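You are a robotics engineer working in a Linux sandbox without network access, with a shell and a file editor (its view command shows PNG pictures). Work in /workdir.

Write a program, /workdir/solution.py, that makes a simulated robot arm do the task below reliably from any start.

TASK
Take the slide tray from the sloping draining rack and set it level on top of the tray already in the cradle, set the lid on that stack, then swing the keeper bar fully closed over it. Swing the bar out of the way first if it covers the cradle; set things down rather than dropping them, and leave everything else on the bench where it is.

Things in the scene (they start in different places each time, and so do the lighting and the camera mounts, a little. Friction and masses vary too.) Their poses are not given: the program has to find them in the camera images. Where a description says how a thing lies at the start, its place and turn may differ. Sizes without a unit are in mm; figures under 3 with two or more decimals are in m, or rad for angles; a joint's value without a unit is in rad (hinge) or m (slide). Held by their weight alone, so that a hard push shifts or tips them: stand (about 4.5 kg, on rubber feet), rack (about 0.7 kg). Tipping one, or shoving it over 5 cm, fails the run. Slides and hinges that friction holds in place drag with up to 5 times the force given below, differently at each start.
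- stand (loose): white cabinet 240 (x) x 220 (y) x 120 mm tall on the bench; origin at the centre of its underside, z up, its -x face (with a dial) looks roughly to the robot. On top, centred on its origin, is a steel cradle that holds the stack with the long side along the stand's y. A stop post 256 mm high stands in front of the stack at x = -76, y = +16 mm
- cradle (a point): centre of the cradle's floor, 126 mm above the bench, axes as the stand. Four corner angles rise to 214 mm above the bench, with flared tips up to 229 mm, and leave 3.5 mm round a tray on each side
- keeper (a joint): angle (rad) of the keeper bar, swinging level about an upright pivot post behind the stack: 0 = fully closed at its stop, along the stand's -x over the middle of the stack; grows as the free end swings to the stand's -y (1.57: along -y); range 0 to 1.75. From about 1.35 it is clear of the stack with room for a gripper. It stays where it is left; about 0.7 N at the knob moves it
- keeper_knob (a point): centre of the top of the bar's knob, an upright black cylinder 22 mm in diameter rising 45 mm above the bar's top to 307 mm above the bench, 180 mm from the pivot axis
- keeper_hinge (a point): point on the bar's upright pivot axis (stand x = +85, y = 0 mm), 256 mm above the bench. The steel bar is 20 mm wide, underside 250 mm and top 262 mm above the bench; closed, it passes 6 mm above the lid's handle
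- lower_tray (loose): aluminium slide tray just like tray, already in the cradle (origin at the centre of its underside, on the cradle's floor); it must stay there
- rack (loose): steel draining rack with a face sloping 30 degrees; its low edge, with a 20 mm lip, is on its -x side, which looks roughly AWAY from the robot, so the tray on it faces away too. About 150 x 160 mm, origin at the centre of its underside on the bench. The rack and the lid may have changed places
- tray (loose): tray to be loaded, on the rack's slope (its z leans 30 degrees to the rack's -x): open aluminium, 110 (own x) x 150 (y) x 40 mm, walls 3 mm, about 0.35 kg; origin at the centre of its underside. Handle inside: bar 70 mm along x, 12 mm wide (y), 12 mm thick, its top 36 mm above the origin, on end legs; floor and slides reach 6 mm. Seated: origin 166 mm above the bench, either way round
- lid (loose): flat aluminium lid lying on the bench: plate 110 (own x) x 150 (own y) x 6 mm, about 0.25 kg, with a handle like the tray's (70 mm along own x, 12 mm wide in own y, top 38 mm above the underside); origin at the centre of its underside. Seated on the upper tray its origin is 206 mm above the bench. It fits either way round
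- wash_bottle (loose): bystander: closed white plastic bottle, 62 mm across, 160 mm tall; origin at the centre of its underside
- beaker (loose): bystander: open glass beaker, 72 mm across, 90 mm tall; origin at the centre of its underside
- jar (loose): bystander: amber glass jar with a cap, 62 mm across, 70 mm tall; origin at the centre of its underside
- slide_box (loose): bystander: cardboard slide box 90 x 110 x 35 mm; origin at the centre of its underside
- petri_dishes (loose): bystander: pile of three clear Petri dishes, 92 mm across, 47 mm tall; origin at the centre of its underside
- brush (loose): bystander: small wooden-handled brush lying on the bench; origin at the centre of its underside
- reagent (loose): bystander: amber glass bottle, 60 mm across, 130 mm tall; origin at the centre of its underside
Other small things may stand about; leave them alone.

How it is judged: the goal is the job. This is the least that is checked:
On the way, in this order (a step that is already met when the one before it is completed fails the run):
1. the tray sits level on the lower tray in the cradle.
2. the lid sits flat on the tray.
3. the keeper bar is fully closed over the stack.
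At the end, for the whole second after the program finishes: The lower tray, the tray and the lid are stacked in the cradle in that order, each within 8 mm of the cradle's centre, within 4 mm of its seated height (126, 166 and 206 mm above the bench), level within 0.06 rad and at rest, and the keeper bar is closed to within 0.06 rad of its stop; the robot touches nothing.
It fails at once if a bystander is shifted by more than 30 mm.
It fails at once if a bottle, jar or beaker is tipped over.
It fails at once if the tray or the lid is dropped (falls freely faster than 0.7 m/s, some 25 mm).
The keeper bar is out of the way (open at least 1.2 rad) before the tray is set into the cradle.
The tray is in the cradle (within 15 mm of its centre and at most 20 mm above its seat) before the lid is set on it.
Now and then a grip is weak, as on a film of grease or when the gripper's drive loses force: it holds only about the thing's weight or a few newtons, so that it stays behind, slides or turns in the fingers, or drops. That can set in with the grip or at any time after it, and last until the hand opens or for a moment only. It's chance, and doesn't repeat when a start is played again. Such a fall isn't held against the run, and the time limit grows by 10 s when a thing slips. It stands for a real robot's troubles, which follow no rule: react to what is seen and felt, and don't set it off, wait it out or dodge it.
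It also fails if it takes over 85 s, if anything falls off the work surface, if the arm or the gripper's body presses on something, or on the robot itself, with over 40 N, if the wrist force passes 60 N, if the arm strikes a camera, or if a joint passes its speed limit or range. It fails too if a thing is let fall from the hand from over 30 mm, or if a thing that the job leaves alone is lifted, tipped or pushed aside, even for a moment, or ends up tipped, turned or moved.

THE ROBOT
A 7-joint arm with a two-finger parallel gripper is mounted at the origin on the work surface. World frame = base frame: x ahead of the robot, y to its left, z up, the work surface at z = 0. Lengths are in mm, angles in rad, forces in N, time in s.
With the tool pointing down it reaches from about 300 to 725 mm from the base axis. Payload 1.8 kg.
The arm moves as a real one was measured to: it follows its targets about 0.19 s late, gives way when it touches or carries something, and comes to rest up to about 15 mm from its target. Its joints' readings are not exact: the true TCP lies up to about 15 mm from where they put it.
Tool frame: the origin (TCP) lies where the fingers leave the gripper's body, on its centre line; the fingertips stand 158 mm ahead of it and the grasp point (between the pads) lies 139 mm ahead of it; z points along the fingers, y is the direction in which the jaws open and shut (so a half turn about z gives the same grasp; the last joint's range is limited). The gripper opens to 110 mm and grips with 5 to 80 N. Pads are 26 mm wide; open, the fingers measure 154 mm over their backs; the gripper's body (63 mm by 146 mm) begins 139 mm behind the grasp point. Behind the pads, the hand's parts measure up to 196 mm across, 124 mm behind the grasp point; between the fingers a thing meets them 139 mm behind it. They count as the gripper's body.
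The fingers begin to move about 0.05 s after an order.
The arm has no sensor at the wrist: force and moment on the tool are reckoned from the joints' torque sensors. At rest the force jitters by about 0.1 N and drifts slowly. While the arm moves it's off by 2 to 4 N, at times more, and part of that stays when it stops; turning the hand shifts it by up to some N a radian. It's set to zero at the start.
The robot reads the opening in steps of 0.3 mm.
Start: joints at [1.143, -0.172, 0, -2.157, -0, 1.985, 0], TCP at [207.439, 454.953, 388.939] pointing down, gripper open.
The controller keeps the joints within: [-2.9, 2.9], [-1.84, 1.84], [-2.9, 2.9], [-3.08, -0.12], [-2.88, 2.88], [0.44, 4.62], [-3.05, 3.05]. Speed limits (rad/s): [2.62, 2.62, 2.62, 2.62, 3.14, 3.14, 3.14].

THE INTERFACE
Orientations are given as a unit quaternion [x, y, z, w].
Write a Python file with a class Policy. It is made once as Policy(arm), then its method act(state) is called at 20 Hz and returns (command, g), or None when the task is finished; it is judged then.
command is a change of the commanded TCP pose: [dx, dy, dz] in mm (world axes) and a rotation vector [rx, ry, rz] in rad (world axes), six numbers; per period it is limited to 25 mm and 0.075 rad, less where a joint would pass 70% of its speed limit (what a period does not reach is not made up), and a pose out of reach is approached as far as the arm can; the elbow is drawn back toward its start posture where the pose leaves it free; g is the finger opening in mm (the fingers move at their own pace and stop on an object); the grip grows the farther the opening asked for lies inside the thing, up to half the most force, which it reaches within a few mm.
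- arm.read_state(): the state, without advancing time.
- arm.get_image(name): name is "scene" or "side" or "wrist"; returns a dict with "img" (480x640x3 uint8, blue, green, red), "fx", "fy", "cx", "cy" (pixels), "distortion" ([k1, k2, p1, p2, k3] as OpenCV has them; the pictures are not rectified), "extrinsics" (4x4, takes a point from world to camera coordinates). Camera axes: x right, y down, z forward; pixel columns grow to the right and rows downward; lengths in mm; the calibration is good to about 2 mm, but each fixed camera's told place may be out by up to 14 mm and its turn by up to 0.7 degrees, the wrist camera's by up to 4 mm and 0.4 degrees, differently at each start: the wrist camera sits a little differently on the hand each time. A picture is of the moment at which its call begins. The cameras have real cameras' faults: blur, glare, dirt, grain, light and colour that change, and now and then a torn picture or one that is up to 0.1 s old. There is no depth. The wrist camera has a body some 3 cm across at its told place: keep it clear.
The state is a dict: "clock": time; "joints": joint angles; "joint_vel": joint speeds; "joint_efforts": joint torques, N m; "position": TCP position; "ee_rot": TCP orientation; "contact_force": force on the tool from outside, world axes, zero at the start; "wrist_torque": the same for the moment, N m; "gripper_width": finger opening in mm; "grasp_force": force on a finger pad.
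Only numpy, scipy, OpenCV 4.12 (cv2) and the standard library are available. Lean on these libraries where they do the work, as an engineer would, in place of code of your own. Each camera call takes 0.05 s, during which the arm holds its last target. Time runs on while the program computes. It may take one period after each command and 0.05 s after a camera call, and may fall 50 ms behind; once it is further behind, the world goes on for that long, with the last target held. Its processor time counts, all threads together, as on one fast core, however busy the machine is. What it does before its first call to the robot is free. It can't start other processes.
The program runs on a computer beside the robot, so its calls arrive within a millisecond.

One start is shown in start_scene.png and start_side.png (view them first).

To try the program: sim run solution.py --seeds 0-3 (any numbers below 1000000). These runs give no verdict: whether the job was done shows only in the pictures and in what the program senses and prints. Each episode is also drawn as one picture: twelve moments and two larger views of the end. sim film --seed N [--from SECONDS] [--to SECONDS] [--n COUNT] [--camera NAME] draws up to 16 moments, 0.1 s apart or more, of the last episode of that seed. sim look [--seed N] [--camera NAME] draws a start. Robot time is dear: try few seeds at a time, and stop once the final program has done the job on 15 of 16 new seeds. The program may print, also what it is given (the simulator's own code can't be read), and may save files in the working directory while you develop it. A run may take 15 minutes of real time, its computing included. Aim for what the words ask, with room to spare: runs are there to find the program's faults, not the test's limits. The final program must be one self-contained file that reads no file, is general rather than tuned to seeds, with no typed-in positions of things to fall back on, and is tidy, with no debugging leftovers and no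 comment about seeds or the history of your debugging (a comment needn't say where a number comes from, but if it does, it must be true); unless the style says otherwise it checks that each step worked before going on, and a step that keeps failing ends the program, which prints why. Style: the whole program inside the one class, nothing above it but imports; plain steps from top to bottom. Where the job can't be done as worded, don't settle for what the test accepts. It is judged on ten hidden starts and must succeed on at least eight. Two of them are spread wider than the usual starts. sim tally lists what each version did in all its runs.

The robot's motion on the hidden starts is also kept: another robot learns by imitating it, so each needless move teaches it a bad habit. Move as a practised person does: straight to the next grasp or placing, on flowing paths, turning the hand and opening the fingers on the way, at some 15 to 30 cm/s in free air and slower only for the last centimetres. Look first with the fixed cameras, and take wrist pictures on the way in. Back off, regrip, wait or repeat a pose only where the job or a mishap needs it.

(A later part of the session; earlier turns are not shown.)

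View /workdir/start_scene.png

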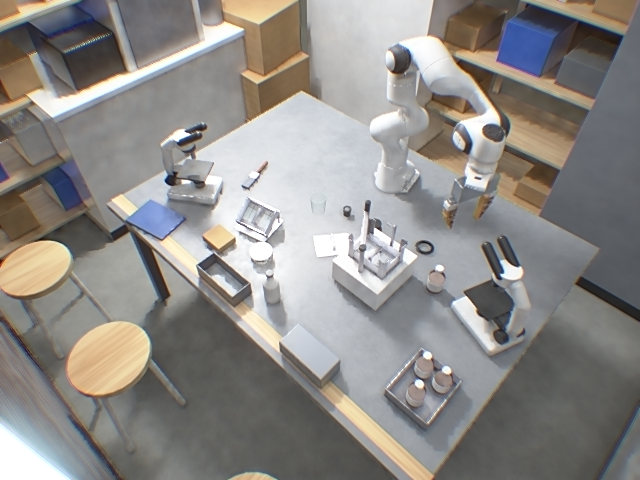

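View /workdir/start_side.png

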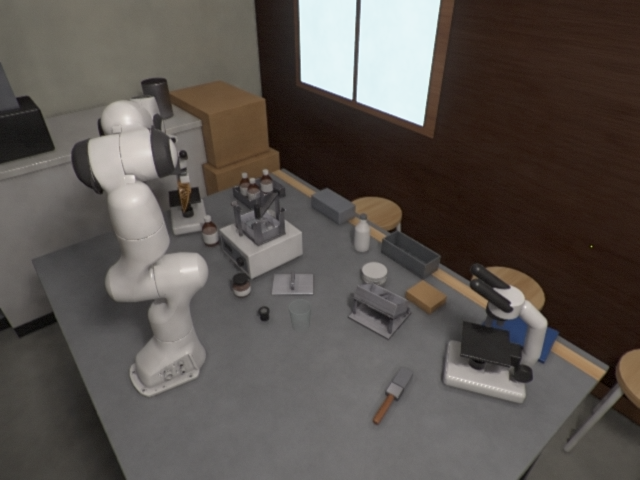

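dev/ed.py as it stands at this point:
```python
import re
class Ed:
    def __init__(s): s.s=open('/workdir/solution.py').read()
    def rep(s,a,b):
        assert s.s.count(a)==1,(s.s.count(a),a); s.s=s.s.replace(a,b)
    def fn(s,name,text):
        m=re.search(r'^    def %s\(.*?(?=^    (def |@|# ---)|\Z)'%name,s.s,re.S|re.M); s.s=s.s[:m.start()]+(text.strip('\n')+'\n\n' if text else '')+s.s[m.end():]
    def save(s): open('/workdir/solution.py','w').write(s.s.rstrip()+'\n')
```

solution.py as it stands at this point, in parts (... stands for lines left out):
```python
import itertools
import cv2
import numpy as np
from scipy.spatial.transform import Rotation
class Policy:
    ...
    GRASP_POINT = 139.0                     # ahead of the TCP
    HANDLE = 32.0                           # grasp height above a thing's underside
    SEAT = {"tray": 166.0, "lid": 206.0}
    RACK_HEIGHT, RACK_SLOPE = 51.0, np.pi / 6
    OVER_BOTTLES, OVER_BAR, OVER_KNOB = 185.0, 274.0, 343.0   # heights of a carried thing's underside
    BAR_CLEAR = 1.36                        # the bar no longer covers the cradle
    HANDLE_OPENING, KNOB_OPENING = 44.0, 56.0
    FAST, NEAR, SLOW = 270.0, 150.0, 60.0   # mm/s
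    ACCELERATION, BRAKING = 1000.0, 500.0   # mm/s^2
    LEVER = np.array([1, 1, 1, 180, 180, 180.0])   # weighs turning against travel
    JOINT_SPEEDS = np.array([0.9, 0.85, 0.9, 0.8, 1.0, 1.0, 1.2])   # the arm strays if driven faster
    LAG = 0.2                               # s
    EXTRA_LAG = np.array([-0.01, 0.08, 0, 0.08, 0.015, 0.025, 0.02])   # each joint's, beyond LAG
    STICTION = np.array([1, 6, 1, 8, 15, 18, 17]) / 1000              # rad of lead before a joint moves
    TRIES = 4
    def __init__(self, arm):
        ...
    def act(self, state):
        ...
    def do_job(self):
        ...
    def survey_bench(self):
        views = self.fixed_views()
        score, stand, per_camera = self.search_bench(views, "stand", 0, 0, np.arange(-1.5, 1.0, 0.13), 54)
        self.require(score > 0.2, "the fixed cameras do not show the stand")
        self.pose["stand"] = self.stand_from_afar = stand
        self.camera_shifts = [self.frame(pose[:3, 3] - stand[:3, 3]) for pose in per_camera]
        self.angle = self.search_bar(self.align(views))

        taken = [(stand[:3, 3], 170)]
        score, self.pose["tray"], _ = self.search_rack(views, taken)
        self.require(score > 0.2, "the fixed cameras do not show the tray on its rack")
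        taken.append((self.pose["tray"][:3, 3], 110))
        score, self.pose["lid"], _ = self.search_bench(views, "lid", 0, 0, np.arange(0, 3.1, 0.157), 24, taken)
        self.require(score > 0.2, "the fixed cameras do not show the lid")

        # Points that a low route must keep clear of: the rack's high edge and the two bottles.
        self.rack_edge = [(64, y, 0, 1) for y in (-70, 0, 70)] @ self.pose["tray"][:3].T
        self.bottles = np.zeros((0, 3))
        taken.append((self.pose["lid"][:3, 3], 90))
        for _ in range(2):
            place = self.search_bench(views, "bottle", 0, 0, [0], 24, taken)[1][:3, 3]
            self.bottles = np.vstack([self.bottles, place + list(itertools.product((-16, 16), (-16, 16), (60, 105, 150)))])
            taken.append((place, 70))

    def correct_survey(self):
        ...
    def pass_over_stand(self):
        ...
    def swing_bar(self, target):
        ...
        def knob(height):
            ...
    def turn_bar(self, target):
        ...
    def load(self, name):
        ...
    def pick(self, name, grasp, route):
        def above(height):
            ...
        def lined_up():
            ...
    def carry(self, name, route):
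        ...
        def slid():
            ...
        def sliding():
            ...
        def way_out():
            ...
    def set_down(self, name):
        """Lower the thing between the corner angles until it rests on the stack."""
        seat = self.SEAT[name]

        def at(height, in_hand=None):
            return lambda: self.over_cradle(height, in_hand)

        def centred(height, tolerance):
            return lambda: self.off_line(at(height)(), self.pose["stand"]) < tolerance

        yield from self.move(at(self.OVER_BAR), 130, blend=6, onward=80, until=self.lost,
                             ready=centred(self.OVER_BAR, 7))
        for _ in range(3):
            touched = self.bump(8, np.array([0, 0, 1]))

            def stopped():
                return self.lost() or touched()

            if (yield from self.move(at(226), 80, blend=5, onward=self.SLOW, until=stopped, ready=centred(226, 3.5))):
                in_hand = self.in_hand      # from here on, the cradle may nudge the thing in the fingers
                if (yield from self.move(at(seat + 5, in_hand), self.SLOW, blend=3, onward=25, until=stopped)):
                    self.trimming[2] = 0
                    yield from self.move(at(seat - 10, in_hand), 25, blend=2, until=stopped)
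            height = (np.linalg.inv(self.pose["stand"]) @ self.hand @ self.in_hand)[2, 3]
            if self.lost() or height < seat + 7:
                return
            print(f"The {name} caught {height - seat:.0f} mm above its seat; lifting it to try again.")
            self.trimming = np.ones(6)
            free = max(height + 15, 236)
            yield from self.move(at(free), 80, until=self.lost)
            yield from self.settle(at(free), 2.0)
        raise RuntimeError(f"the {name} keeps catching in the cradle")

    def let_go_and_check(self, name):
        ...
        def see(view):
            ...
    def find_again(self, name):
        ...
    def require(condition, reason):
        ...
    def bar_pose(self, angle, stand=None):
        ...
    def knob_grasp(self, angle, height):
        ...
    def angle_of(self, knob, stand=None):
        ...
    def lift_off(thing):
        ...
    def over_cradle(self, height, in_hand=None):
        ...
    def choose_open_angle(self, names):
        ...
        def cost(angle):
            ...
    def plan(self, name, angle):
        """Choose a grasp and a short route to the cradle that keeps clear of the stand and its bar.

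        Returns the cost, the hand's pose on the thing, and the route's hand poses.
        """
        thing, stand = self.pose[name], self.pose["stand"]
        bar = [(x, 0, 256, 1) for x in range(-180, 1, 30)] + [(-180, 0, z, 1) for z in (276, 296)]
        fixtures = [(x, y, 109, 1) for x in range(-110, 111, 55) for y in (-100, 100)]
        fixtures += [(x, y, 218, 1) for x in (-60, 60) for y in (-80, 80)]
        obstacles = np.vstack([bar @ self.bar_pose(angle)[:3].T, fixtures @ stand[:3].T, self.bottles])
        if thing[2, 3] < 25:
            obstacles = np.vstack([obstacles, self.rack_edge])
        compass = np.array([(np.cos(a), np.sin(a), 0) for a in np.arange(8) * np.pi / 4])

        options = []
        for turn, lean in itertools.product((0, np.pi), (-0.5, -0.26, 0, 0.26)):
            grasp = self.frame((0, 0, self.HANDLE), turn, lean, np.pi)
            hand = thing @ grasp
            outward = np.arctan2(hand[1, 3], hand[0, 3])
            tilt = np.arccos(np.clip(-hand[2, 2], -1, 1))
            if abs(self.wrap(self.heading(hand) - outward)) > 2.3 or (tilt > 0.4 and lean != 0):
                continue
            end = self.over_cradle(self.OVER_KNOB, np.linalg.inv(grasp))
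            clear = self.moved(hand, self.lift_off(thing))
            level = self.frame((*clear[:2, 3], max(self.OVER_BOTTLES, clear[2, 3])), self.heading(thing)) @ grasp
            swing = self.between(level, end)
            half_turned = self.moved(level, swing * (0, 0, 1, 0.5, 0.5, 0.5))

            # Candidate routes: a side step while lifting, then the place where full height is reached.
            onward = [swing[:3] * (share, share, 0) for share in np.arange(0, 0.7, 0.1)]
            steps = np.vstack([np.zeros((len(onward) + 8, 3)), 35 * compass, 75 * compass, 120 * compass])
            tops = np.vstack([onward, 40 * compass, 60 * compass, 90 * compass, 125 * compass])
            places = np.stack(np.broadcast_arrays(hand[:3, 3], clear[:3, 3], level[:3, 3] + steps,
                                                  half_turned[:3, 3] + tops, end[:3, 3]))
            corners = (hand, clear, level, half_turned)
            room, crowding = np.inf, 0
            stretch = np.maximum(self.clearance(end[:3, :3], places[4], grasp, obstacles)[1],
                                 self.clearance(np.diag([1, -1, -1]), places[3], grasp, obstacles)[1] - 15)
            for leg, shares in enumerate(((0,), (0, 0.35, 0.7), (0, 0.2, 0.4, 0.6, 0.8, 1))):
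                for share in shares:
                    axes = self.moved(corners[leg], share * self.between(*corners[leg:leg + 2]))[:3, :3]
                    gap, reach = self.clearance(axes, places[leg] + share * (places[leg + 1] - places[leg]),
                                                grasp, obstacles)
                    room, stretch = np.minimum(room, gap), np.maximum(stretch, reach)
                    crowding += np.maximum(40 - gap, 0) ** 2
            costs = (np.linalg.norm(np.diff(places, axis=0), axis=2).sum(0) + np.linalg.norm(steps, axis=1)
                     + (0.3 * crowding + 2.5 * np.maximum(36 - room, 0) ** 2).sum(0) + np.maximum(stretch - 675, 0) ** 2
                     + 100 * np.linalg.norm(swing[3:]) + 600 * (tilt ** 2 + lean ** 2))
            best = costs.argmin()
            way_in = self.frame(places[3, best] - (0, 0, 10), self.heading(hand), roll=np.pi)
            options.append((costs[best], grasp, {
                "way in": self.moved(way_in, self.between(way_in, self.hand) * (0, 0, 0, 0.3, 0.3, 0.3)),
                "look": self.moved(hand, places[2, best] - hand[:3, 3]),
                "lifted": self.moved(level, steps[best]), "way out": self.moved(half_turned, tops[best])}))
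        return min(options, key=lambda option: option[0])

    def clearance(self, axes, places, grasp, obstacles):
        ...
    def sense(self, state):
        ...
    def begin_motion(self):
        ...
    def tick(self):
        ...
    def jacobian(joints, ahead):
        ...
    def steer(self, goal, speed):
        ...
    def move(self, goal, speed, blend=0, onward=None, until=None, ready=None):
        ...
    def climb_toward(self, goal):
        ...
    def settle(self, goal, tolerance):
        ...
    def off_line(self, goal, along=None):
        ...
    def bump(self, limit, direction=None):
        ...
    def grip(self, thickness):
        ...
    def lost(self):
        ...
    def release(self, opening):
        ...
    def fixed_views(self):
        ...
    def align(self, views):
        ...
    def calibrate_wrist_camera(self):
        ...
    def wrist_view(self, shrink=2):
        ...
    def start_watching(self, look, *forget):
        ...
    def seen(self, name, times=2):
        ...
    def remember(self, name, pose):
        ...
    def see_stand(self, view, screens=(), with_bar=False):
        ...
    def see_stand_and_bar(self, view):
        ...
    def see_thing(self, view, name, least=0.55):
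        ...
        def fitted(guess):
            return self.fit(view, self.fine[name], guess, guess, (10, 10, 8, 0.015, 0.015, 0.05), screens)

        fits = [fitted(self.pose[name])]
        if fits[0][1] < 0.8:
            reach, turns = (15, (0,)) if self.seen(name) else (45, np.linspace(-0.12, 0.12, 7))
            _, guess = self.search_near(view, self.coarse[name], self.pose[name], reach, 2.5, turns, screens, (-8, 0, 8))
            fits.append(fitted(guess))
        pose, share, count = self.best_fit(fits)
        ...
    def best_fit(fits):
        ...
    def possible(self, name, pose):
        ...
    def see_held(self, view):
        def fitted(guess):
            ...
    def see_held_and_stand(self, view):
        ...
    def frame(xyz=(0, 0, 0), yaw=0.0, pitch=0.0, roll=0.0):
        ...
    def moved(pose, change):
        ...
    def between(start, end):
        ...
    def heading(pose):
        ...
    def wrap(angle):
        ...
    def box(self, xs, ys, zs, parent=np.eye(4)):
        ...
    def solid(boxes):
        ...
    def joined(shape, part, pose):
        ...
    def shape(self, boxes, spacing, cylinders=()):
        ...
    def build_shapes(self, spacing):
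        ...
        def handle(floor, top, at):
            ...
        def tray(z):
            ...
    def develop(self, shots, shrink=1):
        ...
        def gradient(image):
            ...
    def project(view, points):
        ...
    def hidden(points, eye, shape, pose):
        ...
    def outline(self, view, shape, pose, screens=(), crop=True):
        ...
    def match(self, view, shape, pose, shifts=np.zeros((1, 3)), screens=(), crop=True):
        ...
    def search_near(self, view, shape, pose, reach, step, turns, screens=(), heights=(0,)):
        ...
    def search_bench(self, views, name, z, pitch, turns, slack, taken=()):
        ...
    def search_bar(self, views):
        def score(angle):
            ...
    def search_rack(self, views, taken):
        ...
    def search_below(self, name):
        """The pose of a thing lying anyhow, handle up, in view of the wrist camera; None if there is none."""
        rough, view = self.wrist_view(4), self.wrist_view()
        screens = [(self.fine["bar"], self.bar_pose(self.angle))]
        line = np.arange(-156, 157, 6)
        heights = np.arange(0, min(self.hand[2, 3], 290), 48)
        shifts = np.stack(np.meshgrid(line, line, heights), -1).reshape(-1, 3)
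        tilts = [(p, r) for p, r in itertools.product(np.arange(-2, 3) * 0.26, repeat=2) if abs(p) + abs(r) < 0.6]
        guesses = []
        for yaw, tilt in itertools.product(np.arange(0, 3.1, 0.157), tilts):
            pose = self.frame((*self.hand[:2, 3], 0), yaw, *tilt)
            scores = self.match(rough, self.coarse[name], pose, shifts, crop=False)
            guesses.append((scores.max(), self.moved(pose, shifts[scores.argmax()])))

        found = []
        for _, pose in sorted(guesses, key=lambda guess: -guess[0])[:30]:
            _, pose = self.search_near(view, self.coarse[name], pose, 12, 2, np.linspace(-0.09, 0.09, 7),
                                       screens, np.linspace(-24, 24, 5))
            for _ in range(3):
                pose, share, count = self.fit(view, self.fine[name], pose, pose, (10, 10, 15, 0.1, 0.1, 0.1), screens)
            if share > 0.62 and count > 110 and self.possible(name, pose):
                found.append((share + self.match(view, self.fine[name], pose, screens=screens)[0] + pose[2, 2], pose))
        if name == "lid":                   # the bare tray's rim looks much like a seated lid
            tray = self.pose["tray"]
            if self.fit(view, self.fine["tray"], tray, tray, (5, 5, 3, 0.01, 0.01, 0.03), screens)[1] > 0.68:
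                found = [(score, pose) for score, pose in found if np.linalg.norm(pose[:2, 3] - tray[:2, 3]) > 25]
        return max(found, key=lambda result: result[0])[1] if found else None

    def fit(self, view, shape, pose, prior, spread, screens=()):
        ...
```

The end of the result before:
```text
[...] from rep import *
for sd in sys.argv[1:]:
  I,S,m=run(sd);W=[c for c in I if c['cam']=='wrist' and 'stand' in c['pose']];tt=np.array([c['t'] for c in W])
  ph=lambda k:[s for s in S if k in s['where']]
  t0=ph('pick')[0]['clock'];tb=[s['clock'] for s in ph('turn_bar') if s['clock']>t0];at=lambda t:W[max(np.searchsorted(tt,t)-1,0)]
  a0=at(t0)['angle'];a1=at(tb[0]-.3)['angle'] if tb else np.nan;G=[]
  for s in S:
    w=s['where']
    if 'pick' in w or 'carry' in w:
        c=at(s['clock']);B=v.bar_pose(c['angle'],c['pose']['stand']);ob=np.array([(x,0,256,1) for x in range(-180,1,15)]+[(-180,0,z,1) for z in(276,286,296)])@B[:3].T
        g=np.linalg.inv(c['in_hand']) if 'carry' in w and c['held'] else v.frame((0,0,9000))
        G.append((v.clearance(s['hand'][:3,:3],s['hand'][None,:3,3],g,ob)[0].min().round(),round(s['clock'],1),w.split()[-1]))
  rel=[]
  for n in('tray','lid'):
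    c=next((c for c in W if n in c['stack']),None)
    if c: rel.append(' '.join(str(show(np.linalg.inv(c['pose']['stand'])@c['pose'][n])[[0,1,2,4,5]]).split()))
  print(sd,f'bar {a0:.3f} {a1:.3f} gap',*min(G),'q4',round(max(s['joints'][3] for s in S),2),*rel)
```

```bash
cd /workdir && export OMP_NUM_THREADS=1 && cp solution.py dev/sol_v9.py && python3 - <<'E'
import sys; sys.path.insert(0,'dev')
from ed import *
e=Ed()
e.rep('''        for _ in range(3):
            touched = self.bump(8, np.array([0, 0, 1]))
''','''        entry = 226                         # just inside the flared tips
        for lift in (5, 25, 25):
            touched = self.bump(8, np.array([0, 0, 1]))
''')
e.rep('''            if (yield from self.move(at(226), 80, blend=5, onward=self.SLOW, until=stopped, ready=centred(226, 3.5))):
''','''            if (yield from self.move(at(entry), 80, blend=5, onward=self.SLOW, until=stopped,
                                     ready=centred(entry, 3.5))):
''')
e.rep('''its seat; lifting it to try again.")
            self.trimming = np.ones(6)
            free = max(height + 15, 236)
            yield from self.move(at(free), 80, until=self.lost)
            yield from self.settle(at(free), 2.0)
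''','''its seat; easing off to centre it.")
            self.trimming, entry = np.ones(6), height + lift
            yield from self.move(at(entry), 80, until=self.lost)
            yield from self.settle(at(entry), 2.0)
''')
e.rep('''            self.bottles = np.vstack([self.bottles, place + list(itertools.product((-16, 16), (-16, 16), (60, 105, 150)))])
''','''            points = place + list(itertools.product((-16, 16), (-16, 16), (60, 105, 150)))
            self.bottles = np.vstack([self.bottles, points])
''')
e.rep('''a short route to the cradle that keeps clear of the stand and its bar.''','''a short route to the cradle, clear of the stand, its bar, the rack and the bottles.''')
e.rep('''                     + (0.3 * crowding + 2.5 * np.maximum(36 - room, 0) ** 2).sum(0) + np.maximum(stretch - 675, 0) ** 2
                     + 100''','''                     + (0.3 * crowding + 2.5 * np.maximum(36 - room, 0) ** 2).sum(0)
                     + np.maximum(stretch - 675, 0) ** 2
                     + 100''')
e.rep('''            _, guess = self.search_near(view, self.coarse[name], self.pose[name], reach, 2.5, turns, screens, (-8, 0, 8))
''','''            _, guess = self.search_near(view, self.coarse[name], self.pose[name], reach, 2.5, turns,
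                                        screens, (-8, 0, 8))
''')
e.save()
E
awk 'length>120{print NR": "length}' solution.py; python3 -m pyflakes solution.py 2>&1|head; sim run solution.py --seeds 200-203
```

```text
seed 200: ran (43.49 s, 1.79 s of it while the program computed)
  peaks (forces smoothed over 0.04 s; joint_speed as a share of its limit): {'wrist_N': 8.11, 'joint_speed': 0.43}
  printed:
    The tray is not seated at 17.9 s; taking it again.
    Done at 42.2 s: tray and lid seated, bar at -0.002 rad.
seed 201: ran (35.98 s, 1.77 s of it while the program computed)
  peaks (forces smoothed over 0.04 s; joint_speed as a share of its limit): {'wrist_N': 7.25, 'joint_speed': 0.43}
  printed:
    Done at 34.7 s: tray and lid seated, bar at -0.000 rad.
seed 202: ran (36.63 s, 1.88 s of it while the program computed)
  peaks (forces smoothed over 0.04 s; joint_speed as a share of its limit): {'wrist_N': 8.14, 'joint_speed': 0.43}
  printed:
    Done at 35.3 s: tray and lid seated, bar at -0.001 rad.
seed 203: ran (33.25 s, 6.7 s of it while the program computed)
  peaks (forces smoothed over 0.04 s; joint_speed as a share of its limit): {'wrist_N': 35.16, 'joint_speed': 0.45}
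  printed:
    The lid is not seated at 19.9 s; taking it again.
    Stopped at 28.7 s: the lid is nowhere to be seen lying handle up
seed 200 drawn, picture: /workdir/pics/film_51_200.png
seed 201 drawn, picture: /workdir/pics/film_51_201.png
seed 202 drawn, picture: /workdir/pics/film_51_202.png
seed 203 drawn, picture: /workdir/pics/film_51_203.png
4 run
```

View /workdir/pics/film_51_203.png

View /workdir/pics/film_51_200.png

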